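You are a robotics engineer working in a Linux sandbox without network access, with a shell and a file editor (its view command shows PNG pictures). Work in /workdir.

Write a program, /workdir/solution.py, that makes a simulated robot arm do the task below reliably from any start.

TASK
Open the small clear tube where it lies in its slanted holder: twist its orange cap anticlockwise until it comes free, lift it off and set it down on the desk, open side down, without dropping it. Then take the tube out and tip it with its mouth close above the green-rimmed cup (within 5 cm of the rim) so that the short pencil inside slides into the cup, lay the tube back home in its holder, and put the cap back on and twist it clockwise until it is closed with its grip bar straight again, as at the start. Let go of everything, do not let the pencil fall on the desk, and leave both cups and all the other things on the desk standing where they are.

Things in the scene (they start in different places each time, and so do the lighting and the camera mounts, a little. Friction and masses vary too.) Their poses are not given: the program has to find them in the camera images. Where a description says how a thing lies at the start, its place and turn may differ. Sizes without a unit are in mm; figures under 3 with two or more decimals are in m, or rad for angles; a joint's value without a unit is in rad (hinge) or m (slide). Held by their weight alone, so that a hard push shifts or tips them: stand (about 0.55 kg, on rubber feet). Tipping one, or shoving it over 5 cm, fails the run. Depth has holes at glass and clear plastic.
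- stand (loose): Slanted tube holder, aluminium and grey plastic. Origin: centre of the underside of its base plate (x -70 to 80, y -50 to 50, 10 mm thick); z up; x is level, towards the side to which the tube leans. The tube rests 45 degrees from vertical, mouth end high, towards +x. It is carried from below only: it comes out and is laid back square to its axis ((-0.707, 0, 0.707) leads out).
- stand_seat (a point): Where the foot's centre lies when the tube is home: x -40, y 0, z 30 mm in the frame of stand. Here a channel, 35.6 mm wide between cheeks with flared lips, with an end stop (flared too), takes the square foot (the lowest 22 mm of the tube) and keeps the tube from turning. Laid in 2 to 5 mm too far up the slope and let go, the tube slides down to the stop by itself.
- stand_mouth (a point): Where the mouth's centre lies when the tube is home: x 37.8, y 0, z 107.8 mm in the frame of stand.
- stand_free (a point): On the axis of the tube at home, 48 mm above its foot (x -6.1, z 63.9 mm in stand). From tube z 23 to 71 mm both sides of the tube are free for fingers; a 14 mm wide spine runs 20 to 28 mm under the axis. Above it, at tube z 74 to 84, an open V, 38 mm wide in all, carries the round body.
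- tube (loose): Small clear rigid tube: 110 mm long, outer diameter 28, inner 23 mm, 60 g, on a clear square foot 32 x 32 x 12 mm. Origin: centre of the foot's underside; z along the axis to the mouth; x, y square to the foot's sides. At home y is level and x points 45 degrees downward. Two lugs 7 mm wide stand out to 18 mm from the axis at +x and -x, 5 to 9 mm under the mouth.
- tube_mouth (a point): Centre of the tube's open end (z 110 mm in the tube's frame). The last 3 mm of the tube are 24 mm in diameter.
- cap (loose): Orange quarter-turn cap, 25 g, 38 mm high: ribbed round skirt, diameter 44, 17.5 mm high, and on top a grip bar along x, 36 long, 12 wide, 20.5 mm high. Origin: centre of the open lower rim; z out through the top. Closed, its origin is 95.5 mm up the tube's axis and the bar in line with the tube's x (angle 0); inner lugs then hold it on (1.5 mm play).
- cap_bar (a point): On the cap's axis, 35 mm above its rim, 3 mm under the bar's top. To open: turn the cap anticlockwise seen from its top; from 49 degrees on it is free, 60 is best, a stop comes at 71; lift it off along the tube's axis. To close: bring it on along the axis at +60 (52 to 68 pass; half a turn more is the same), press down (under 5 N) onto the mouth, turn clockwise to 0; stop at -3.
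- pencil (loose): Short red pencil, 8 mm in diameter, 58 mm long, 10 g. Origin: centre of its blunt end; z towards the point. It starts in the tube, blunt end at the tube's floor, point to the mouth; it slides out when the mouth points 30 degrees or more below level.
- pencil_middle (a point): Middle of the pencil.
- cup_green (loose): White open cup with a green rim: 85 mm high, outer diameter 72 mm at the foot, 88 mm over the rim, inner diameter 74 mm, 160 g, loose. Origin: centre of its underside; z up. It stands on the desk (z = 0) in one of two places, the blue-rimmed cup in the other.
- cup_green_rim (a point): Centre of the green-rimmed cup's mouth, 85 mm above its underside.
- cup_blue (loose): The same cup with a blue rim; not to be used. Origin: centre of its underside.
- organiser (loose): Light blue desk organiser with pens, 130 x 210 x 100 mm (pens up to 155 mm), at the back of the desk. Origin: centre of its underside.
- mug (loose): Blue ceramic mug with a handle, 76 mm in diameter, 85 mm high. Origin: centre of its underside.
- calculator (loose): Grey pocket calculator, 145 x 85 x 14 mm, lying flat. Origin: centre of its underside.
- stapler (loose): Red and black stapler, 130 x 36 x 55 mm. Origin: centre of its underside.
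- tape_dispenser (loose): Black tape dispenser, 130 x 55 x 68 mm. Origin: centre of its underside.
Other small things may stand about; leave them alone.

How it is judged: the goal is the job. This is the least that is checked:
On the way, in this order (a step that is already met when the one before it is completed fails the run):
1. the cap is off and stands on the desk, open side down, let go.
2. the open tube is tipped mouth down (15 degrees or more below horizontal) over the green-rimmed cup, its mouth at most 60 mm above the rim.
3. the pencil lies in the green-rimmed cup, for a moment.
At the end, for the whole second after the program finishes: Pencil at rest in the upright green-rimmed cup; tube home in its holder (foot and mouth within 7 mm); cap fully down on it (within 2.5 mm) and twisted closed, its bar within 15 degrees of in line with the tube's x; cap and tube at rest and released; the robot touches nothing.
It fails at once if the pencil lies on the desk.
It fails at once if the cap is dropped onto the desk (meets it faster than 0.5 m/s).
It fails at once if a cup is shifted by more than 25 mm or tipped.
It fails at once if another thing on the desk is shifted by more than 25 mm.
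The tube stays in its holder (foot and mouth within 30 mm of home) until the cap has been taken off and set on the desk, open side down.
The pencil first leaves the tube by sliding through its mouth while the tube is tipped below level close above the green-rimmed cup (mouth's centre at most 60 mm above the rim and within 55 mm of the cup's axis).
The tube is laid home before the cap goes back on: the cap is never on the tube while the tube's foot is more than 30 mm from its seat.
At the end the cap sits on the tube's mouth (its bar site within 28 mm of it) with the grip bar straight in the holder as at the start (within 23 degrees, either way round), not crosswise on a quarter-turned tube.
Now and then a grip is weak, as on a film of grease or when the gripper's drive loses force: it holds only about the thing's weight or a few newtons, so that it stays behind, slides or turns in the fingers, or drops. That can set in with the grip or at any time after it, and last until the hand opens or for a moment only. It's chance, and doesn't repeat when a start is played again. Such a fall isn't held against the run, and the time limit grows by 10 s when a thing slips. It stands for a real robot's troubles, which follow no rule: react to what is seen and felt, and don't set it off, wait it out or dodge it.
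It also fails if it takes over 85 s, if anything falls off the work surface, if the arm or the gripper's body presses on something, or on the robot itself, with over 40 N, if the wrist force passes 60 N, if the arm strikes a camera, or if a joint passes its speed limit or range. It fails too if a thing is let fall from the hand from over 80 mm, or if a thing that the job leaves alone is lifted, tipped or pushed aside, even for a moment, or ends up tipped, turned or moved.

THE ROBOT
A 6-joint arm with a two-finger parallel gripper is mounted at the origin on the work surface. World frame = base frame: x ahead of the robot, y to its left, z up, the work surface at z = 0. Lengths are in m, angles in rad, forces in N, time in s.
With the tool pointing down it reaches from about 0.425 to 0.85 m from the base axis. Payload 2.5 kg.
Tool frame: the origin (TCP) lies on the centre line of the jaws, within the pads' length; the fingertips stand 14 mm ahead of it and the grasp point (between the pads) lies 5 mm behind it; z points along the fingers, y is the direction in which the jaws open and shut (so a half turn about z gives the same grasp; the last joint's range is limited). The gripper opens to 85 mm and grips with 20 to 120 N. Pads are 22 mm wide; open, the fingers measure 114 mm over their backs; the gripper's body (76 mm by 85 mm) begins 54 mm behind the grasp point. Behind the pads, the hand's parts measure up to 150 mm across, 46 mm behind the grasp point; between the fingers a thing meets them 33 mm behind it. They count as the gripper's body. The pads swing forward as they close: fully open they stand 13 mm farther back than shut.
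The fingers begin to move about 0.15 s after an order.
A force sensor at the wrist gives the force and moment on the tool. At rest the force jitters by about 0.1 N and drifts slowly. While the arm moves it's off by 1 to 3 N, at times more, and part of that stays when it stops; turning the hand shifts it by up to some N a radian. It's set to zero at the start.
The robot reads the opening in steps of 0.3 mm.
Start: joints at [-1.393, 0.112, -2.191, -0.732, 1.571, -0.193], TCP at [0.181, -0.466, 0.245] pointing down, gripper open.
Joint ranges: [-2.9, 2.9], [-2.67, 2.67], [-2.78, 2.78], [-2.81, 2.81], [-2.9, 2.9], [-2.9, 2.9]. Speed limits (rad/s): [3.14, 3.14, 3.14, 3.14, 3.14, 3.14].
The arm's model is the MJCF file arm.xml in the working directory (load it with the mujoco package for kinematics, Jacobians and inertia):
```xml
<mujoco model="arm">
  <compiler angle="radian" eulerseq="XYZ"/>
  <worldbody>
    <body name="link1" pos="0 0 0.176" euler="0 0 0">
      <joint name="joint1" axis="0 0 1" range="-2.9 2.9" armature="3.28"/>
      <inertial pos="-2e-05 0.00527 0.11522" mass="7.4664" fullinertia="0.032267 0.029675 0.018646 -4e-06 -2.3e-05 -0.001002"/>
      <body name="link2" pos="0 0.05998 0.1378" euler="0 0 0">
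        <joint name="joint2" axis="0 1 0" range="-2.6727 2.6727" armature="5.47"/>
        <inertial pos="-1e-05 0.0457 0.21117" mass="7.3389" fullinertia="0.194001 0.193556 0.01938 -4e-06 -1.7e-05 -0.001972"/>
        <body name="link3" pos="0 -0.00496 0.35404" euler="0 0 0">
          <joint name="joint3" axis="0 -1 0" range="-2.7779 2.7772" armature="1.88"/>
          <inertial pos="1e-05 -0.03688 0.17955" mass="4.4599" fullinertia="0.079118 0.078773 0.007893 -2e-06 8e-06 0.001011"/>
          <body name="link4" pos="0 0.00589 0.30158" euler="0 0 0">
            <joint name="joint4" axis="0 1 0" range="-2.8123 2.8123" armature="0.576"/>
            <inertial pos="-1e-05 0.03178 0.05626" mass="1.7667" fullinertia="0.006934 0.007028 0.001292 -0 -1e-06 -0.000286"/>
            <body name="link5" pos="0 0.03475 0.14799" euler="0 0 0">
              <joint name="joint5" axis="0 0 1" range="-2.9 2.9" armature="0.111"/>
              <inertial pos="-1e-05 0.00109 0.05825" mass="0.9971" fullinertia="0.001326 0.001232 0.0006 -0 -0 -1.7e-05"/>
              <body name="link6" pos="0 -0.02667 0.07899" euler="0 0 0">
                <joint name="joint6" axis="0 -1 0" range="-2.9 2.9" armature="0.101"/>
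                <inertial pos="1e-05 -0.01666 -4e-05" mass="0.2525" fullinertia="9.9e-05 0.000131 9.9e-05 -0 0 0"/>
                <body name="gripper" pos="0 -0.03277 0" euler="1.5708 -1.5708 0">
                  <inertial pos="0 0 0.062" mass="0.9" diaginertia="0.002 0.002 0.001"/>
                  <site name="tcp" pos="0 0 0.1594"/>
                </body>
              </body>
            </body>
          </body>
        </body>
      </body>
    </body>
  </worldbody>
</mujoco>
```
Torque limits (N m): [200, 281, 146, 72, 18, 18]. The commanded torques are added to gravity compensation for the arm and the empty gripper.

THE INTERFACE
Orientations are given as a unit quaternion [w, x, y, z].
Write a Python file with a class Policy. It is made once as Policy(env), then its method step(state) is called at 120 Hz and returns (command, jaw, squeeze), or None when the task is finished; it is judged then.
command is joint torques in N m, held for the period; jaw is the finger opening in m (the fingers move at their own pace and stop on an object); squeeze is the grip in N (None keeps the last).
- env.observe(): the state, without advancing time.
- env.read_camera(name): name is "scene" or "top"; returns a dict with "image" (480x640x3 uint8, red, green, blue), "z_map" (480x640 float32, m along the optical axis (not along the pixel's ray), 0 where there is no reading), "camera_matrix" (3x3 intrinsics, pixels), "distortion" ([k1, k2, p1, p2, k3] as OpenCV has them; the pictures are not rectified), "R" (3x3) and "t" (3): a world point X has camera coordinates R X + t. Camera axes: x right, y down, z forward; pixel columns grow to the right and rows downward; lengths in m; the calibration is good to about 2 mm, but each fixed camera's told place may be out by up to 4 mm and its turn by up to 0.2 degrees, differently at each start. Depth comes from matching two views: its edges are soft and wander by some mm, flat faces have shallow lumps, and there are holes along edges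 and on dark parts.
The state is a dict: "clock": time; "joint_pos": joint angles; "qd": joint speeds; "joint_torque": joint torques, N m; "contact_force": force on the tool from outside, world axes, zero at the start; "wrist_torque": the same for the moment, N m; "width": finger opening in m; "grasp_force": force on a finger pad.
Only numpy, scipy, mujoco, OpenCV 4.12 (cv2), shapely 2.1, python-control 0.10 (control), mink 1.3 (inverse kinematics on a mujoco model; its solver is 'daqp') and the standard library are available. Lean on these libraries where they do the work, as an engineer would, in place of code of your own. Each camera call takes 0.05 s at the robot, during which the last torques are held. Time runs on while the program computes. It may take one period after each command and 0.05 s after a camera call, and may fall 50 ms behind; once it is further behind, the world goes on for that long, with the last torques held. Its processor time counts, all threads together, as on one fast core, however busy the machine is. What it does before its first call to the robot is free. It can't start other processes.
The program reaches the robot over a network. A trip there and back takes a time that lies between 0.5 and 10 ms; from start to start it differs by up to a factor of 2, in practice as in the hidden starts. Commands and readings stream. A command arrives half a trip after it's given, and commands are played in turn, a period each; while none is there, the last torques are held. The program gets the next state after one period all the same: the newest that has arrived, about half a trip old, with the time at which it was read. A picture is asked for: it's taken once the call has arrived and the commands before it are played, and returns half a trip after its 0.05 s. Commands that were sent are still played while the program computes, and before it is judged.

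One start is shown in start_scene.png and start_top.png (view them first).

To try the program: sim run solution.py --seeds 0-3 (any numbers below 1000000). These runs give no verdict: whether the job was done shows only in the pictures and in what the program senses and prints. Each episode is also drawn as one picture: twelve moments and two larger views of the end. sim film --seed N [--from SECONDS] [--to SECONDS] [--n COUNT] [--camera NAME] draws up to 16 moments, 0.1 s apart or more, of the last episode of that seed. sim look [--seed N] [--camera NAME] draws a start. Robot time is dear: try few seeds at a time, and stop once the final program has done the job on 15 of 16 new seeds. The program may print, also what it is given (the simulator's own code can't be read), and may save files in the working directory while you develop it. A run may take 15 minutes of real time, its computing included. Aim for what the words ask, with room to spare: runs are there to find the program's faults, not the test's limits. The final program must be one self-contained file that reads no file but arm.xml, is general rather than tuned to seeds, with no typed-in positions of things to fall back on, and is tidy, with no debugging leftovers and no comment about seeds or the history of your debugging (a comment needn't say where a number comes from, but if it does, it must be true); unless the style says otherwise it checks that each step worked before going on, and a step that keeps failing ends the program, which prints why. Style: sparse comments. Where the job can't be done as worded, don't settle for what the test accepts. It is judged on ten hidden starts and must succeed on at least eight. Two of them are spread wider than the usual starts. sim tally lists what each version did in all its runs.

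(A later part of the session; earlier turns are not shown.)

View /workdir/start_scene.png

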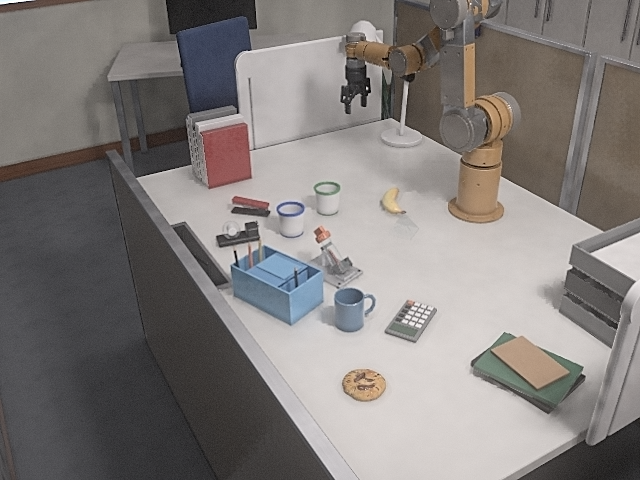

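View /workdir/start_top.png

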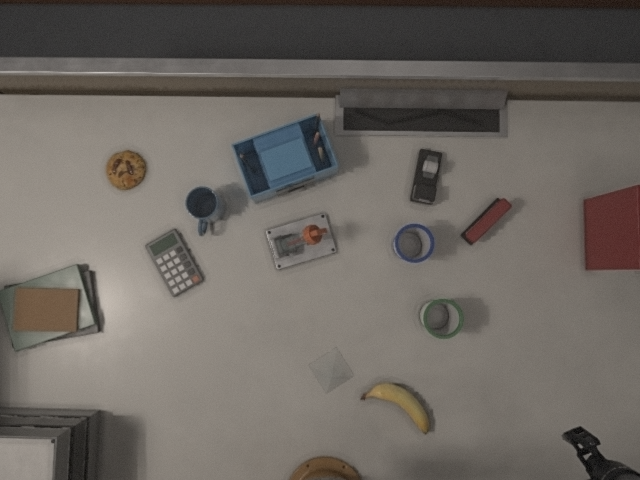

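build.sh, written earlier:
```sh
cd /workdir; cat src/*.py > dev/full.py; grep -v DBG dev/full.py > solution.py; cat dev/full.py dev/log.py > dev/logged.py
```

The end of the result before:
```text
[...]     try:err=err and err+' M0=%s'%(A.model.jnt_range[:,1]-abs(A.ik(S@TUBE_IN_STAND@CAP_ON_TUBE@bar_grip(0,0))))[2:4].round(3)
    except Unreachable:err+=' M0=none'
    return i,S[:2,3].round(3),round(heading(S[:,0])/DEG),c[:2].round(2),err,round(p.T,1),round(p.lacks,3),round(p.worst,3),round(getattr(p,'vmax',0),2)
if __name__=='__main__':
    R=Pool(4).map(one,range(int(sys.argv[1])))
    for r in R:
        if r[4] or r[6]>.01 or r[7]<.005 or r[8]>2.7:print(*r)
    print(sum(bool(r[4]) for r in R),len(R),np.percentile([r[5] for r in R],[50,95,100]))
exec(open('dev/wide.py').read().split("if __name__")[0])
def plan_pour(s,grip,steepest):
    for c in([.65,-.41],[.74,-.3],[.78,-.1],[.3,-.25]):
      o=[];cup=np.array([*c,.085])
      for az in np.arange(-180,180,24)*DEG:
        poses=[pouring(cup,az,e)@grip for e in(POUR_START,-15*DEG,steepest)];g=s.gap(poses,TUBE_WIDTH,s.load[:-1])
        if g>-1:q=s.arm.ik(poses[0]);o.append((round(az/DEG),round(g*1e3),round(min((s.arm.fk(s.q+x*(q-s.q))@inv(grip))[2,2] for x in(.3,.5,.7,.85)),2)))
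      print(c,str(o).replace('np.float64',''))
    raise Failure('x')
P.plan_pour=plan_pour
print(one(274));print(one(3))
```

```bash
cd /workdir && sed -n 314,484p src/e_task.py; cat > dev/w3.py <<'E'
exec(open('dev/wide.py').read().split("if __name__")[0])
o=P.plan_tube_grip
def f(s,t):
    r=o(s,t);print(np.round(r[1],2), s.arm.ik(r[0]@r[1]).round(2), s.cup)
    for pitch in (0,10,20,30,40):
      for flip in (0,np.pi):
        g=tube_grip(pitch*DEG,flip)
        print(pitch,round(flip),s.gap([s.home@g@shift(z=z) for z in (0,-.055)]+[s.home@HOVER@g],TUBE_JAW,ignore=['tube','stand']).round(3),[round(az/DEG) for az in np.arange(-180,180,12)*DEG if s.gap([pouring(s.cup,az,e)@g for e in(POUR_START,-15*DEG,-42*DEG)],TUBE_WIDTH)>-.005])
    return r
P.plan_tube_grip=f
print(one(274))
E
python dev/w3.py
```

```text
                raise Setback("the cap does not turn")
            angle = stop
            self.note(cap=self.cap_seat @ turn("z", angle))

    def take(self, name, grip, spheres):
        self.note(**{name: None})
        self.cap_sure &= name != "cap"
        self.load = placed(inv(grip), spheres)

    def seen_cap_grip(self, grip):
        """The grip, corrected if the cap is seen to have slid or turned in the fingers."""
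        cap = self.hand @ inv(grip)
        outline = cap_outline((yield from self.look()), cap)
        pose, score = outline.fit(cap, "xzY")
        distance, angle = deviation(pose, cap, CAP_MIDDLE)
        self.say(f"DBG held cap {distance*1e3:.1f} {angle/DEG:.1f} {np.round(outline.agreement(pose), 2)} {score-outline.score(cap):.0f} {outline.against(cap)-outline.against(pose):.0f}")
        self.check_load()
        if (distance < 0.0022 and angle < 10 * DEG) or outline.against(cap) < outline.against(pose) + 10:
            return grip
        if angle < 8 * DEG:
            pose = outline.fit(cap, "xz")[0]
        self.say(f"the cap has moved in the fingers by {distance * 1e3:.0f} mm and {angle / DEG:.0f} degrees")
        return inv(pose) @ self.hand

    def take_cap_off(self):
        angle = yield from self.feel_cap_on_tube()
        if angle is None:
            return
        yield from self.twist(angle, CAP_FREE)
        yield from self.regrip(self.cap_grip, CAP_FREE)
        self.take("cap", self.cap_grip, CAP_SPHERES)
        yield from self.line(self.on_cap(self.cap_grip, CAP_FREE, self.cap_lift), speed=0.07)
        if (yield from self.seen_cap_grip(self.cap_grip)) is not self.cap_grip or self.weak:
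            yield from self.probe(-self.home[:3, 2], self.cap_lift, speed=0.025)
            raise Setback("the cap is not held well enough to be carried")
        yield from self.set_cap_down(self.cap_grip)

    def uncap(self):
        yield from self.take_cap_off() if self.cap_on_tube else self.tidy_cap()
        if self.hand[2, 3] < 0.06:
            yield from self.line(shift(z=0.045) @ self.hand)
        if self.tube_home:
            yield from self.pause()
            self.jaw = TUBE_JAW
            yield from self.travel(self.home @ self.plan_tube_grip([self.home])[1] @ shift(z=-0.055))
        views = yield from self.look()
        if views[0].hidden(self.cap[:3, 3]):
            yield from self.park(heading(self.cap[:, 3]) + 0.9)
            views = yield from self.look()
        if not self.cap_sure:
            cap = find_cap(views, self.cap_seat)
            if cap is None or cap[2, 2] < 0.8:
                raise Setback("the cap does not stand open side down")
        if not self.confirm_cap(views):
            raise Setback("the cap does not stand where it was put")
        if self.tube_home and not self.confirm_tube(views):
            raise Setback("the tube has been pulled out of place")

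    def bare_spots(self, near):
        spots = grid(np.arange(0.25, 0.7, 0.015), np.arange(-0.4, 0.5, 0.015))
        reach, room = norm(spots, axis=1), self.desk.room(spots)
        room = np.minimum(room, norm(spots[:, None] - placed(self.tube, TUBE_SPHERES)[:, :2], axis=-1).min(1) - 0.02)
        order = np.argsort(norm(spots - near[:2], axis=1) - 2 * np.minimum(room, 0.075))
        return spots[order[((room > 0.04) & (reach > 0.42) & (reach < 0.7))[order]]][:90:3]

    def set_cap_down(self, grip):
        yield from self.pause()
        held = self.hand @ inv(grip)
        options = []
        for spot in self.bare_spots(held[:3, 3]):
            for swing in (0, -0.6, 0.6, -1.3, 1.3, np.pi):
                cap = shift(*spot) @ turn("z", heading(held[:, 1]) - np.pi / 2 + swing)
                poses = [shift(z=h) @ cap @ g for h in (0, 0.05) for g in (grip, self.cap_grip)]
                options.append((self.gap(poses, SKIRT_JAW) - 0.002 * abs(swing), cap))
                if options[-1][0] > 0.024:
                    break
            if options[-1][0] > 0.024:
                break
        cap = best_of(options, "there is no room for the cap on the desk")
        yield from self.travel(shift(z=0.03) @ cap @ grip)
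        self.note(cap=cap)
        height = 0.0
        if (yield from self.line(shift(z=0.004) @ cap @ grip, speed=0.06, limit=4)):
            height = (yield from self.probe(-UP, 0.012)) - 0.004
        self.cap_sure = grip is self.cap_grip and 0 < abs(height) < 0.001
        self.say(f"DBG cap down {height*1e3:.1f}")
        yield from self.release(CAP_JAW)

    def cap_picks(self, grips, jaw):
        """(clearance, (cap pose, grip)) for each way of taking the standing cap by its bar."""
        for grip in grips:
            for half_turn in (0, np.pi):
                cap = self.cap @ turn("z", half_turn)
                poses = [shift(z=h) @ cap @ grip for h in (0, 0.045)]
                gap = self.gap(poses, jaw, ignore=["cap"])
                if gap > -1:
                    effort = 2 * half_turn if self.cap_sure else abs(self.arm.ik(poses[0]) - self.q)[5]
                    yield min(gap, 0.015) - 0.001 * effort, (cap, grip)

    def reach_cap(self, pose, jaw):
        """Bring the fingers around the standing cap, on the spot if they are over it already."""
        if norm((self.hand - pose)[:2, 3]) < 0.015 and self.hand[2, 3] < 0.055:
            if self.jaw < jaw:
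                yield from self.set_jaw(jaw)
            start, goal = self.q, self.arm.ik(pose)
            if not (yield from self.follow(lambda s: self.arm.fk(start + s * (goal - start)), limit=18)):
                raise Setback("the fingers met something on the way in")
            return
        self.jaw = jaw
        yield from self.travel(shift(z=0.045) @ pose)
        yield from self.approach(pose)

    def pick_cap(self, cap, grip):
        yield from self.reach_cap(cap @ grip, CAP_JAW if self.cap_sure else 0.05)
        for _ in range(3):
            yield from self.grip(BAR_WIDTH)
            self.take("cap", grip, CAP_SPHERES)
            yield from self.line(shift(z=0.025) @ cap @ grip, speed=0.12)
            if not self.weak:
                return
            self.say("weak grip: putting the cap back")
            yield from self.line(cap @ grip, speed=0.07, limit=4)
            yield from self.release(CAP_JAW)
            yield from self.line(cap @ grip, least=0.2)
        raise Setback("the grip stays weak")

    def tidy_cap(self):
        """Get the cap to stand open side down on bare desk, where the hand can take it."""
        if self.cap[2, 2] < 0.8:
            yield from self.right_cap()
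        self.note(cap=shift(z=max(self.cap[2, 3], 0) * (self.cap[2, 3] > 0.006)) @ upright(self.cap))
        if self.cap[2, 3] > 0 or all(o[0] < 0.002 for o in self.cap_picks([self.cap_grip], SKIRT_JAW)):
            grips = [bar_grip(pitch * DEG, 0) for pitch in (0, 20, -20, 35, -35)]
            cap, grip = best_of(self.cap_picks(grips, 0.05), "the cap stands out of reach")
            yield from self.pick_cap(cap, grip)
            yield from self.set_cap_down(grip)

    def right_cap(self):
        """Take the fallen cap by its skirt and roll it towards upright with the wrist."""
        tilt = np.arccos(self.cap[2, 2])
        middle = shift(*apply(self.cap, [0, 0, 0.009]))
        bar = heading(self.cap[:, 0])
        options = []
        for azimuth in [heading(self.cap[:, 2])] if tilt < 165 * DEG else bar + np.arange(4) * np.pi / 2:
            for lean in np.arange(-15, 56, 10) * DEG:
                for flip in (0, np.pi):
                    pose = middle @ turn("z", azimuth) @ turn("y", np.pi + lean) @ turn("z", flip) @ shift(z=-0.005)
                    gap = self.gap([pose, pose @ shift(z=-0.05)], SKIRT_JAW, ignore=["cap"])
                    options.append((min(gap, 0.008) + 0.004 * lean, (pose, azimuth, lean)))
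        pick, azimuth, lean = best_of(options, "the fallen cap lies out of reach")
        left = max(tilt - lean - 58 * DEG, 10 * DEG)
        if left > 27 * DEG:
            left = max(left, min(tilt, 101 * DEG))
        rolled = turn("y", left - tilt) @ turn("z", -azimuth) @ inv(middle) @ self.cap
        grip, options = inv(self.cap) @ pick, []
        for spot in self.bare_spots(self.cap[:3, 3])[::3]:
            for yaw in np.arange(0, 360, 30) * DEG:
                cap = resting(shift(*spot) @ turn("z", yaw) @ rolled, CAP_PARTS)
                poses = [cap @ grip, shift(z=0.04) @ cap @ grip, cap @ grip @ shift(z=-0.055)]
                if left > 27 * DEG:
                    poses.append(shift(*spot, 0.022) @ turn("z", yaw) @ turn("y", 235 * DEG) @ turn("z", np.pi * (np.cos(yaw) > 0)))
                gap = self.gap(poses, SKIRT_JAW, ignore=["cap"])
                if gap > -1:
                    options.append((min(gap, 0.015) - 0.002 * abs(self.arm.ik(poses[0]) - self.arm.ik(pick)).max(), cap))
            if max((o[0] for o in options), default=0) > 0.01:
                break
        cap = best_of(options, "there is no room to stand the cap up")
        self.jaw = SKIRT_JAW
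        yield from self.travel(pick @ shift(z=-0.05))
        yield from self.approach(pick)
        yield from self.grip(SKIRT_WIDTH)
[[-0.64  0.    0.77  0.  ]
 [ 0.    1.    0.    0.  ]
 [-0.77  0.   -0.64  0.04]
 [ 0.    0.    0.    1.  ]] [ 0.28  0.86 -1.82 -1.11  1.48 -1.56] [ 0.65420998 -0.40598903  0.085     ]
0 0 -0.002 [-180, -168, -156, -144, -132, -120, -108, -96, -84, 12, 24, 36, 48, 60, 72, 84, 96, 108, 120]
0 3 -0.002 [-180, -168, -156, -144, -132, -120, -108, -96, -84, 12, 24, 36, 48, 60, 72, 84, 96, 108, 120]
10 0 0.001 [-168, -156, -144, -132, -120, -108, -96, 24, 36, 48, 60, 72, 84, 96]
10 3 0.001 [-168, -156, -144, -132, -120, -108, -96, 24, 36, 48, 60, 72, 84, 96]
20 0 0.005 [-156, -144, -132, -120, -108, 36, 48, 60, 72]
20 3 0.005 [-156, -144, -132, -120, -108, 36, 48, 60, 72]
30 0 0.01 [-144, -132, -120, 48, 60]
30 3 0.01 [-144, -132, -120, 48, 60]
40 0 0.014 []
40 3 0.014 []
[[-0.64  0.    0.77  0.  ]
 [ 0.    1.    0.    0.  ]
 [-0.77  0.   -0.64  0.04]
 [ 0.    0.    0.    1.  ]] [ 0.28  0.86 -1.82 -1.11  1.48 -1.56] [ 0.65420998 -0.40598903  0.085     ]
0 0 -0.002 [-180, -168, -156, -144, -132, -120, -108, -96, -84, 12, 24, 36, 48, 60, 72, 84, 96, 108, 120]
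0 3 -0.002 [-180, -168, -156, -144, -132, -120, -108, -96, -84, 12, 24, 36, 48, 60, 72, 84, 96, 108, 120]
10 0 0.001 [-168, -156, -144, -132, -120, -108, -96, 24, 36, 48, 60, 72, 84, 96]
10 3 0.001 [-168, -156, -144, -132, -120, -108, -96, 24, 36, 48, 60, 72, 84, 96]
20 0 0.005 [-156, -144, -132, -120, -108, 36, 48, 60, 72]
20 3 0.005 [-156, -144, -132, -120, -108, 36, 48, 60, 72]
30 0 0.01 [-144, -132, -120, 48, 60]
30 3 0.01 [-144, -132, -120, 48, 60]
40 0 0.014 []
40 3 0.014 []
(274, array([0.586, 0.239]), -75, array([ 0.65, -0.41]), 'the tube cannot be tipped over the cup @empty_tube>pour>plan_pour>best_of M0=[1.026 2.263]', np.float64(18.1), 0, np.float64(0.014), np.float64(2.28))
```

```bash
cd /workdir && python - <<'E'
import sys;sys.path.insert(0,'dev');from ed import edit
edit('e_task.py',
("POUR_START = 12 * DEG\n","POUR_START, POUR_END = 12 * DEG, -42 * DEG\n"),
("(elevation + 42 * DEG) ** 2","(elevation - POUR_END) ** 2"),
("-(42 + 8 * min(self.tippings, 2)) * DEG","POUR_END - 8 * DEG * min(self.tippings, 2)"),
("""        return best_of(options, "the tube is out of reach")
""","""        options.sort(key=lambda o: -o[0])
        fit = next(([o] for o in options if not self.tube_home or self.can_pour(o[1][1])), options)
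        return best_of(fit, "the tube is out of reach")

    def can_pour(self, grip):
        ways = ([pouring(self.cup, azimuth, e) @ grip for e in (POUR_START, POUR_END)]
                for azimuth in np.arange(-180, 180, 24) * DEG)
        return sum(self.gap(poses, TUBE_WIDTH) > 0 for poses in ways) >= 3
"""))
E
sh build.sh; time python dev/wide.py 400; python -m pyflakes solution.py 2>&1 | head; awk 'length>120{print FILENAME":"FNR": "length}' solution.py; wc solution.py
```

```bash
cd /workdir && cat src/b_vision.py
```

```text
2 [0.43  0.197] -133 [ 0.42 -0.15] the arm cannot turn the cap @uncap>take_cap_off>twist>best_of M0=[ 0.117 -0.408] 7.2 0 1 2.03
10 [0.452 0.246] -83 [ 0.64 -0.08]  36.3 0.015 0.019 2.3
45 [0.539 0.179] -65 [ 0.67 -0.22]  35.7 0.025 0.019 2.3
46 [0.376 0.232] -112 [ 0.58 -0.03] the cap is out of the arm's reach @plan_cap_grips>best_of M0=[-0.095 -0.252] 0 0 1 0
70 [0.464 0.114] -138 [ 0.65 -0.35] the arm cannot turn the cap @uncap>take_cap_off>twist>best_of M0=[ 0.086 -0.233] 6.9 0 1 2.19
96 [0.416 0.222] -125 [ 0.51 -0.03] the arm cannot turn the cap @uncap>take_cap_off>twist>best_of M0=[ 0.078 -0.318] 7.3 0 1 1.9
103 [0.456 0.095] -131 [ 0.31 -0.45] a pose is beyond a joint's range @uncap>take_cap_off>twist>regrip>follow>ik M0=[-0.011 -0.003] 6.9 0 1 2.2
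106 [0.354 0.246] -126 [ 0.51 -0.02] the cap is out of the arm's reach @plan_cap_grips>best_of M0=[ 0.058 -0.788] 0 0 1 0
111 [0.415 0.262] -127 [ 0.4  -0.25] the cap is out of the arm's reach @plan_cap_grips>best_of M0=[ 0.181 -0.329] 0 0 1 0
112 [0.628 0.172] -113 [ 0.44 -0.12]  39.6 0 -0.007 1.92
116 [0.385 0.214] -114 [ 0.72 -0.14] the cap is out of the arm's reach @plan_cap_grips>best_of M0=[-0.101 -0.259] 0 0 1 0
118 [0.528 0.191] -80 [ 0.67 -0.16]  38.1 0.014 0.019 2.22
144 [0.388 0.2  ] -109 [ 0.34 -0.32] the arm cannot turn the cap @uncap>take_cap_off>twist>best_of M0=[-0.13   0.166] 5.9 0 1 1.72
147 [0.431 0.146] -138 [ 0.3  -0.42] the cap is out of the arm's reach @plan_cap_grips>best_of M0=[ 0.062 -0.521] 0 0 1 0
169 [0.604 0.295] -44 [ 0.34 -0.29]  38.8 0.001 -0.005 1.97
171 [0.401 0.239] -125 [ 0.31 -0.32] the arm cannot turn the cap @uncap>take_cap_off>twist>best_of M0=[ 0.085 -0.414] 7.4 0 1 1.89
178 [0.389 0.189] -138 [ 0.64 -0.33] the cap is out of the arm's reach @plan_cap_grips>best_of M0=[ 0.089 -0.797] 0 0 1 0
179 [0.409 0.188] -130 [ 0.62 -0.13] the cap is out of the arm's reach @plan_cap_grips>best_of M0=[ 0.035 -0.539] 0 0 1 0
213 [0.409 0.254] -132 [ 0.43 -0.15] the cap is out of the arm's reach @plan_cap_grips>best_of M0=[ 0.191 -0.455] 0 0 1 0
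221 [0.412 0.129] -132 [ 0.45 -0.16] the cap is out of the arm's reach @plan_cap_grips>best_of M0=[-0.071 -0.601] 0 0 1 0
235 [0.414 0.259] -134 [ 0.35 -0.44] the cap is out of the arm's reach @plan_cap_grips>best_of M0=[ 0.22  -0.431] 0 0 1 0
239 [0.382 0.211] -129 [ 0.51 -0.4 ] the cap is out of the arm's reach @plan_cap_grips>best_of M0=[ 0.033 -0.705] 0 0 1 0
270 [0.632 0.262] -122 [ 0.34 -0.32]  38.5 0.023 0.002 1.92
278 [0.419 0.182] -111 [ 0.57 -0.33] the arm cannot turn the cap @uncap>take_cap_off>twist>best_of M0=[-0.046  0.437] 5.4 0 1 1.79
286 [0.427 0.015] -132 [ 0.34 -0.38] the arm cannot turn the cap @recap>twist>best_of M0=[-0.156  0.311] 40.4 0 0.019 2.24
290 [0.437 0.129] -120 [ 0.69 -0.16] the arm cannot turn the cap @uncap>take_cap_off>twist>best_of M0=[-0.057  0.296] 5.3 0 0.076 1.97
292 [0.352 0.23 ] -123 [ 0.51 -0.03] the cap is out of the arm's reach @plan_cap_grips>best_of M0=[-0.019 -0.842] 0 0 1 0
301 [0.39  0.197] -112 [ 0.46 -0.09] the cap is out of the arm's reach @plan_cap_grips>best_of M0=[-0.13  -0.014] 0 0 1 0
304 [0.413 0.212] -137 [ 0.45 -0.43] the cap is out of the arm's reach @plan_cap_grips>best_of M0=[ 0.156 -0.576] 0 0 1 0
318 [0.584 0.186] -111 [ 0.65 -0.18]  37.3 0.025 0.003 2.08
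319 [0.613 0.282] -46 [ 0.38 -0.43]  39.5 0.003 -0.007 1.96
327 [0.434 0.119] -125 [ 0.38 -0.19] the arm cannot turn the cap @uncap>take_cap_off>twist>best_of M0=[-0.077 -0.013] 5.7 0 1 2.02
329 [0.622 0.277] -49 [ 0.41 -0.4 ]  38.7 0.006 -0.007 1.95
338 [0.389 0.234] -112 [ 0.59 -0.28] the arm cannot turn the cap @uncap>take_cap_off>twist>best_of M0=[-0.054 -0.081] 6.1 0 1 1.72
339 [0.429 0.179] -134 [ 0.65 -0.17] the arm cannot turn the cap @uncap>take_cap_off>twist>best_of M0=[ 0.093 -0.459] 7.1 0 1 2.08
341 [0.366 0.234] -114 [ 0.41 -0.39] the cap is out of the arm's reach @plan_cap_grips>best_of M0=[-0.095 -0.49 ] 0 0 1 0
343 [0.394 0.201] -113 [ 0.34 -0.31] the arm cannot turn the cap @uncap>take_cap_off>twist>best_of M0=[-0.108 -0.01 ] 6.0 0 1 1.76
352 [0.404 0.252] -122 [ 0.34 -0.32] the arm cannot turn the cap @uncap>take_cap_off>twist>best_of M0=[ 0.101 -0.318] 7.4 0 1 1.84
354 [0.427 0.011] -75 [ 0.71 -0.14]  38.0 0.011 0.019 2.3
378 [0.434 0.142] -124 [ 0.3  -0.35] the arm cannot turn the cap @uncap>take_cap_off>twist>best_of M0=[-0.045 -0.036] 5.8 0 1 1.97
390 [0.351 0.236] -59 [ 0.7  -0.15]  37.5 0.033 0.019 2.3
30 400 [37.2 41.  54.7]
solution.py:552:18: local variable 'out' is assigned to but never used
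solution.py:415: 123
solution.py:1120: 124
solution.py:1286: 132
solution.py:1289: 121
solution.py:1464: 128
 1579  8659 73926 solution.py

real	1m14.146s
user	4m37.941s
sys	0m0.379s
```

```text


# ---------------------------------------------------------------- seeing

class Camera:
    """What is learnt about a camera: the error of its told place, and look-alikes that are always in view."""

    def __init__(self):
        self.offset = np.zeros(3)
        self.other_glass = self.other_orange = np.zeros((480, 640), bool)

    def memorise(self, view, tube):
        ours = np.zeros((480, 640), np.uint8)
        extent = apply(tube, box(0.028, 0.028, -0.008, 0.142))
        cv2.fillConvexPoly(ours, cv2.convexHull(view.project(extent).astype(np.int32)), 1)
        self.other_glass, self.other_orange = (
            cv2.dilate(mask.astype(np.uint8), np.ones((5, 5))) > ours for mask in (view.glass, view.orange > 0.05))


class View:
    """Averaged frames of one camera."""

    def __init__(self, frames, camera):
        first, self.camera = frames[0], camera
        self.K, self.distortion, self.R = first["camera_matrix"], first["distortion"], first["R"]
        self.told_eye = -self.R.T @ first["t"]
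        self.image = sum(f["image"].astype(np.float32) for f in frames) / len(frames)
        readings = sum((f["z_map"] > 0).astype(np.float32) for f in frames)
        self.depth = sum(f["z_map"] for f in frames) / np.maximum(readings, 1)
        self.holes = 1 - readings / len(frames)

    @property
    def eye(self):
        return self.told_eye + self.camera.offset

    def project(self, points):
        c = (np.asarray(points) - self.eye) @ self.R.T
        xy = c[..., :2] / c[..., 2:]
        r2 = (xy * xy).sum(-1, keepdims=True)
        k1, k2, _, _, k3 = self.distortion
        return xy * (1 + r2 * (k1 + r2 * (k2 + r2 * k3))) * self.K[[0, 1], [0, 1]] + self.K[:2, 2]

    def rays(self, pixels):
        xy = cv2.undistortPoints(np.asarray(pixels, float).reshape(-1, 1, 2), self.K, self.distortion)[:, 0]
        return np.c_[xy, np.ones(len(xy))] @ self.R

    def at_height(self, pixels, z):
        rays = self.rays(pixels)
        return self.eye + rays * (z - self.eye[2]) / rays[:, 2:]

    def sample(self, layer, points, order=1):
        uv = self.project(points)
        return ndimage.map_coordinates(layer, [uv[..., 1], uv[..., 0]], order=order, prefilter=False)

    @cached_property
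    def heights(self):
        """Height above the desk of what each pixel shows."""
        v, u = np.ogrid[:480, :640]
        x, y = (u - self.K[0, 2]) / self.K[0, 0], (v - self.K[1, 2]) / self.K[1, 1]
        return self.told_eye[2] + self.depth * (x * self.R[0, 2] + y * self.R[1, 2] + self.R[2, 2])

    def screens(self, point, margin=0.0):
        """Pixels that show something off the desk and nearer to the camera than this point."""
        return (self.depth > 0) & (self.depth < (point - self.eye) @ self.R[2] - margin) & (self.heights > 0.025)

    def hidden(self, point):
        around = point + ring(0.02, 0, 8)
        return self.sample(self.screens(point, 0.1).astype(np.float32), around).mean() > 0.2

    @cached_property
    def glass(self):
        """Depth holes too broad to be mere edges."""
        disc = cv2.getStructuringElement(cv2.MORPH_ELLIPSE, (7, 7))
        holes = (self.holes > 0.9).astype(np.uint8)
        return (cv2.dilate(cv2.morphologyEx(holes, cv2.MORPH_OPEN, disc), np.ones((3, 3))) & holes) > 0

    def tube_evidence(self, point):
        evidence = np.where(self.screens(point) | (self.holes > 0.9), 0.0, -1.0)
        return np.where(self.glass & ~self.camera.other_glass, 1.0, evidence)

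    def cap_evidence(self, point):
        orange = self.orange
        u, v = np.clip(self.project(point).astype(int), 12, [628, 468])
        full = max(np.percentile(orange[v - 12:v + 12, u - 12:u + 12], 88), 0.06)
        evidence = np.clip(2.4 * orange / full - 1, -1, 1)
        covered = self.screens(point, 0.04) | (self.image.max(2) < 0.45 * np.median(self.image[::8, ::8]))
        return np.where(covered, np.maximum(evidence, 0), evidence) * ~self.camera.other_orange

    @cached_property
    def colours(self):
        """Red minus green and green minus blue, relative to brightness and to the picture's cast."""
        balance = np.median(self.image[::8, ::8] / (self.image[::8, ::8].mean(2, keepdims=True) + 1), (0, 1))
        r, g, b = cv2.split(self.image / balance.astype(np.float32))
        total = r + g + b + 30
        return (r - g) / total, (g - b) / total

    @cached_property
    def orange(self):
        rg, gb = self.colours
        return np.where((gb > 0.15 * rg) & (gb < rg), rg, 0)

    def green(self):
        rg, gb = self.colours
        return np.minimum(-rg, gb)


def blobs(mask, least, most):
    count, labels, stats, centres = cv2.connectedComponentsWithStats(mask.astype(np.uint8))
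    return [(labels == i, centres[i]) for i in range(1, count) if least <= stats[i, cv2.CC_STAT_AREA] <= most]


def grid(*axes):
    return np.stack(np.meshgrid(*axes, indexing="ij"), -1).reshape(-1, len(axes))


def refine(cost, start, steps, evaluations=150, tolerance=1e-4):
    start = np.asarray(start, float)
    simplex = np.vstack([start, start + np.diag(steps)])
    result = minimize(cost, start, method="Nelder-Mead",
                      options=dict(initial_simplex=simplex, maxfev=evaluations, xatol=tolerance, fatol=np.inf))
    return result.x, result.fun


class Outline:
    """Fits a thing's silhouette, made of convex parts, to evidence for (+1) and against (-1) it."""

    ZOOM, HALF = 3, 56

    def __init__(self, parts, middle, views, evidence, near):
        self.points, self.middle = np.vstack(parts), middle
        self.splits = np.cumsum([len(p) for p in parts])[:-1]
        self.layers = []
        for view in views:
            corner = view.project(near).round() - self.HALF
            patch = cv2.getRectSubPix(evidence(view, near).astype(np.float32), (2 * self.HALF + 1,) * 2,
                                      tuple(corner + self.HALF))
            self.layers.append((view, corner, cv2.resize(patch, None, fx=self.ZOOM, fy=self.ZOOM)))

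    def masks(self, pose):
        points = apply(pose, self.points)
        for view, corner, patch in self.layers:
            pixels = (view.project(points) - corner + 0.5) * self.ZOOM - 0.5
            low = np.clip(pixels.min(0).astype(int), 0, len(patch) - 1)
            high = np.maximum(pixels.max(0).astype(int) + 2, low + 1)
            window = patch[low[1]:high[1], low[0]:high[0]]
            mask = np.zeros(window.shape, np.uint8)
            for part in np.split(((pixels - low) * 16).astype(np.int32), self.splits):
                cv2.fillConvexPoly(mask, cv2.convexHull(part), 1, shift=4)
            yield window, mask

    def score(self, pose):
        """Pixels for less pixels against; reaching into the desk counts against too."""
        sunk = max(-(self.points @ pose[2, :3] + pose[2, 3]).min(), 0)
        total = sum(cv2.mean(window, mask)[0] * cv2.countNonZero(mask) for window, mask in self.masks(pose))
        return total / self.ZOOM ** 2 - 2e4 * sunk

    def against(self, pose):
        """Pixels under the silhouette that show the thing not to be there."""
        return -sum(np.minimum(window, 0)[mask > 0].sum() for window, mask in self.masks(pose)) / self.ZOOM ** 2

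    def agreement(self, pose):
        """Mean evidence under the silhouette in each view."""
        return [cv2.mean(window, mask)[0] for window, mask in self.masks(pose)]

    def fit(self, start, free="xyzXYZ", evaluations=200):
        """Best pose near `start`, shifting along (xyz) and turning about (XYZ) the thing's own axes."""
        index = ["xyzXYZ".index(c) for c in free]
        base, back = start @ self.middle, inv(self.middle)

        def pose(values):
            p = np.zeros(6)
            p[index] = values
            step = shift(*(0.003 * p[:3]))
            step[:3, :3] = cv2.Rodrigues(0.12 * p[3:])[0]
            return base @ step @ back

        values, cost = refine(lambda p: 0.3 * p @ p - self.score(pose(p)), np.zeros(len(index)),
                              np.ones(len(index)), evaluations, tolerance=0.05)
        return pose(values), -cost

    def search(self, guesses, free="xyzXYZ"):
        rough = [self.fit(guess, free, 90) for guess in sorted(guesses, key=self.score)[-4:]]
        return self.fit(max(rough, key=lambda r: r[1])[0], free)[0]


def cap_outline(views, pose):
    return Outline(CAP_PARTS, CAP_MIDDLE, views, View.cap_evidence, (pose @ CAP_MIDDLE)[:3, 3])


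def tube_outline(views, pose):
    return Outline(TUBE_PARTS, TUBE_MIDDLE, views, View.tube_evidence, (pose @ TUBE_MIDDLE)[:3, 3])


def cap_body():
    """Points that fill the cap, hollow and all."""
    steps = np.arange(-0.0216, 0.022, 0.0018)
    points = grid(steps, steps, np.linspace(0, 0.038, 18))
    radius, (x, y, z) = norm(points[:, :2], axis=1), abs(points).T
    skirt = (radius < 0.022) & (z < 0.018) & ((radius > 0.0185) | (z > 0.014))
    return points[skirt | ((x < 0.018) & (y < 0.006) & (z > SKIRT_HEIGHT))]


CAP_BODY = cap_body()


def relief_misfit(top, centre, cap):
    """Mean square (mm^2) between the depth picture around this pixel and a cap in this pose."""
    corner = np.clip(centre.astype(int) - 14, 2, [608, 448])
    points = apply(cap, CAP_BODY)
    u, v = np.clip((top.project(points) - corner).round().astype(int), 0, 28).T
    model = np.full((29, 29), points[:, 2].min(), np.float32)
    np.maximum.at(model, (v, u), points[:, 2].astype(np.float32))
    model = 0.88 * cv2.GaussianBlur(model, (0, 0), 1.8)
    window = np.s_[corner[1] - 2:corner[1] + 31, corner[0] - 2:corner[0] + 31]
    seen = np.where(top.depth[window] > 0, top.heights[window], np.pad(model, 2, "edge")).astype(np.float32)
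    errors = np.clip(sliding_window_view(seen, model.shape) - model, -0.025, 0.025)
    return 1e6 * errors.var(axis=(2, 3)).min()


def find_cap(views, on_tube):
    """Pose of the cap wherever it is: on the tube, or lying any way up."""
    top = views[0]
    for mask, centre in blobs((top.orange > 0.07) & ~top.camera.other_orange, 110, 900):
        heights = top.heights[mask & (top.depth > 0)]
        if not heights.size or np.median(heights) > 0.16:
            continue
        if np.median(heights) > 0.08:
            outline = cap_outline(views, on_tube)
            pose = outline.search([on_tube @ turn("z", a) for a in np.arange(-60, 91, 30) * DEG], "xyzZ")
        else:
            outline = cap_outline(views, shift(*top.at_height(centre, 0.02)[0]) @ inv(CAP_MIDDLE))
            fits = []
            for tilt, roll in ((0, 0), (101, 0), (128, 90), (180, 0)):
                lie = resting(turn("y", tilt * DEG) @ turn("z", roll * DEG), CAP_PARTS)
                middle = (lie @ CAP_MIDDLE)[:3, 3]

                def laid(p):
                    raised = min(0.004 * abs(p[3]), 0.012)
                    x, y, _ = top.at_height(centre + p[:2], middle[2] + raised)[0]
                    return shift(x, y, raised) @ turn("z", 0.3 * p[2]) @ shift(*-middle[:2]) @ lie

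                def cost(p):
                    return 6 * relief_misfit(top, centre, laid(p)) - outline.score(laid(p))

                starts = grid([0], [0], np.arange(0, 360 if tilt % 180 else 180, 20) * DEG / 0.3, [0])
                values, value = refine(cost, min(starts, key=cost), np.ones(4), 60, tolerance=0.05)
                # A fallen cap passes for an upright one more easily than the other way round.
                fits.append((value + (40 if tilt == 0 else 0), laid(values)))
            print("DBG", [(round(v), round(heading(p[:, 0] if abs(p[2,2])>.9 else p[:,2])/DEG), round(relief_misfit(top, centre, p)), round(p[2,3]*1e3)) for v, p in fits])
            pose = min(fits, key=lambda f: f[0])[1]
        if outline.agreement(pose)[0] > 0.35:
            return pose
    return None


def find_tube(views):
    """Pose of the tube wherever it is: lying, leaning or standing."""
    top, best = views[0], None
    for mask, centre in blobs(top.glass & ~top.camera.other_glass, 110, 1500):
        along = np.linalg.eigh(np.cov(np.argwhere(mask).T[::-1]))[1][:, 1]
        ends = top.at_height([centre, centre + along], 0)
        yaw, guesses = heading(ends[1] - ends[0]), []
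        for tilt, raised in ((90, 0), (90, 0.012), (75, 0), (75, 0.012), (55, 0.012), (45, 0.025), (0, 0)):
            for swing in (0, 180) if tilt else (0, 22, 45, 68):
                for roll in (0, 90):
                    pose = turn("z", yaw + swing * DEG) @ turn("y", tilt * DEG) @ turn("z", roll * DEG)
                    pose = shift(z=raised) @ resting(pose, TUBE_PARTS)
                    middle = (pose @ TUBE_MIDDLE)[:3, 3]
                    guesses.append(shift(*(top.at_height(centre, middle[2])[0] - middle)) @ pose)
        outline = tube_outline(views, guesses[0])
        pose = outline.search(guesses)
        if outline.agreement(pose)[0] > 0.55 and (best is None or outline.score(pose) > best[1]):
            best = pose, outline.score(pose)
    return best and best[0]


def fit_screws(top, origins):
    """Best holder pose near these (x, y, yaw), by its four dark corner screws, and their contrast."""
    grey = np.log(top.image.mean(2) + 5)
    dots = np.clip(cv2.GaussianBlur(grey, (0, 0), 2) - cv2.GaussianBlur(grey, (0, 0), 0.9), -0.3, 0.5)

    def cost(poses):
        x, y, yaw = poses.T[..., None]
        sx, sy, sz = SCREWS.T
        px, py = x + np.cos(yaw) * sx - np.sin(yaw) * sy, y + np.sin(yaw) * sx + np.cos(yaw) * sy
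        return -top.sample(dots, np.stack([px, py, sz + 0 * px], -1), order=2).mean(-1)

    (x, y, yaw), value = refine(lambda p: cost(p[None])[0], origins[cost(origins).argmin()], [0.001, 0.001, 0.01])
    return shift(x, y) @ turn("z", yaw), -value


def find_stand(top):
    """Pose of the holder, from the screws around a raised orange patch."""
    cap = (TUBE_IN_STAND @ CAP_ON_TUBE @ CAP_MIDDLE)[:3, 3]
    found = []
    for mask, centre in blobs(top.orange > 0.08, 120, 900):
        heights = top.heights[mask & (top.depth > 0)]
        if heights.size and abs(np.median(heights) - cap[2]) < 0.04:
            x, y, _ = top.at_height(centre, cap[2])[0]
            steps = np.arange(-4, 5) * 0.002
            dx, dy, yaw = grid(steps, steps, np.arange(-180, 180, 1.5) * DEG).T
            found.append(fit_screws(top, np.c_[x + dx - cap[0] * np.cos(yaw), y + dy - cap[0] * np.sin(yaw), yaw]))
    pose, contrast = max(found, key=lambda f: f[1], default=(None, 0))
    if contrast < 0.12:
        raise Failure("the holder with the capped tube is not to be seen")
    return pose


def track_stand(top, stand):
    """The holder's pose again, if it has plainly moved."""
    steps = np.arange(-10, 11) * 0.002
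    around = grid(steps, steps, np.arange(-12, 13, 1.5) * DEG) + [*stand[:2, 3], heading(stand[:, 0])]
    pose, contrast = fit_screws(top, around)
    moved = norm(apply(pose, SCREWS) - apply(stand, SCREWS), axis=1).max()
    return pose if contrast > 0.16 and moved > 0.002 else stand


def pencil_contrast(top, tube):
    """How much redder the pencil's place in the tube is than the glass beside it."""
    line, left, right = (top.sample(top.colours[0], apply(tube, grid([0.006], [y], np.arange(0.022, 0.066, 0.003)))).mean()
                         for y in (0, -0.009, 0.009))
    return line - (left + right) / 2


def reddened(top, earlier, points):
    """How much redder the reddest few of these points have become, leaving out what the arm covers."""
    arm = cv2.dilate(((top.depth > 0) & (top.heights > 0.13)).astype(np.float32), np.ones((11, 11)))
    now, then = (view.sample(view.colours[0], points) for view in (top, earlier))
    return np.sort(np.minimum(now - then, now + 0.01) * (top.sample(arm, points) == 0))[-8:].mean()


def find_cup(top):
    """Centre of the green rim."""
    green = np.clip(top.green(), 0, 0.08)
    rim, inside, outside = (ring(r, 0, 24) for r in (0.0405, 0.026, 0.054))

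    def cost(centres):
        on, within, beyond = (top.sample(green, centres[:, None] + r) for r in (rim, inside, outside))
        return 0.5 * (within + beyond).mean(1) - on.mean(1) - np.sort(on, 1)[:, 4]

    patches = blobs(cv2.dilate((green > 0.02).astype(np.uint8), np.ones((3, 3))), 100, 3000)
    if patches:
        steps = np.arange(-6, 7) * 0.004
        seeds = top.at_height([centre for _, centre in patches], CUP_HEIGHT)
        centres = (seeds[:, None] + grid(steps, steps, [0])).reshape(-1, 3)
        start = centres[cost(centres).argmin(), :2]
        xy, value = refine(lambda p: 10 * cost(np.array([[*p, CUP_HEIGHT]]))[0], start, [0.002, 0.002])
        if value < -0.3:
            return np.array([*xy, CUP_HEIGHT])
    raise Failure("the green-rimmed cup is not to be seen")


class Desk:
    """What stands on the desk, as seen from above at the start."""

    def __init__(self, top, stand, hand):
        v, u = np.mgrid[0:480:3, 0:640:3].reshape(2, -1)
        depth = top.depth[v, u]
        points = top.eye + top.rays(np.c_[u, v]) * depth[:, None]
        reach = np.hypot(points[:, 0], points[:, 1])
        valid = (depth > 0) & (reach > 0.2) & (reach < 1.0) & (points[:, 0] > 0.1)
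        points[:, 2] -= np.median(points[valid, 2])
        local = apply(inv(stand), points)
        on_stand = (abs(local[:, 0] - 0.005) < 0.085) & (abs(local[:, 1]) < 0.055)
        the_arm = norm(points[:, :2] - hand[:2, 3], axis=1) < 0.13
        raised = valid & (points[:, 2] > 0.02) & ~on_stand & ~the_arm

        # Pens are too thin for the depth camera: their full height is assumed over the organiser.
        rg, gb = (c[v, u] for c in top.colours)
        blue = ((rg < -0.04) & (gb < -0.02) & (reach < 1.0)).reshape(160, -1)
        pens = np.zeros(blue.shape, bool)
        for mask, _ in blobs(blue, 300, 1500):
            pens |= ndimage.binary_erosion(ndimage.binary_fill_holes(mask), iterations=2)
        pens = top.at_height(np.c_[u, v], 0.1)[pens.ravel()] + 0.055 * UP

        # Thin rims read too low, so whatever stands tall is taken to be at least as high as a cup.
        tops = points[raised]
        low = (tops[:, 2] > 0.045) & (tops[:, 2] < CUP_HEIGHT)
        tops[low] = top.at_height(np.c_[u, v][raised][low], CUP_HEIGHT)
        tops = np.r_[tops, pens]
        self.things = cKDTree(np.vstack([tops[tops[:, 2] > d] - d * UP for d in np.arange(0, 0.16, 0.025)]))

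        grey = cv2.GaussianBlur(np.log(top.image.mean(2) + 5), (0, 0), 1)
        edges = np.hypot(cv2.Sobel(grey, cv2.CV_32F, 1, 0), cv2.Sobel(grey, cv2.CV_32F, 0, 1)) / 8
        marked = cv2.dilate(edges, np.ones((3, 3)))[v, u] > 0.035
        marked |= (abs(rg) + abs(gb) > 0.06) | (cv2.blur(top.holes, (5, 5))[v, u] > 0.4)
        clutter = np.r_[points[raised | (valid & on_stand)], top.at_height(np.c_[u, v][marked], 0)]
        self.clutter = cKDTree(clutter[:, :2])

    def gaps(self, spheres):
        return self.things.query(spheres[..., :3], distance_upper_bound=0.09)[0] - spheres[..., 3]

    def room(self, xy):
        return self.clutter.query(xy)[0]
```

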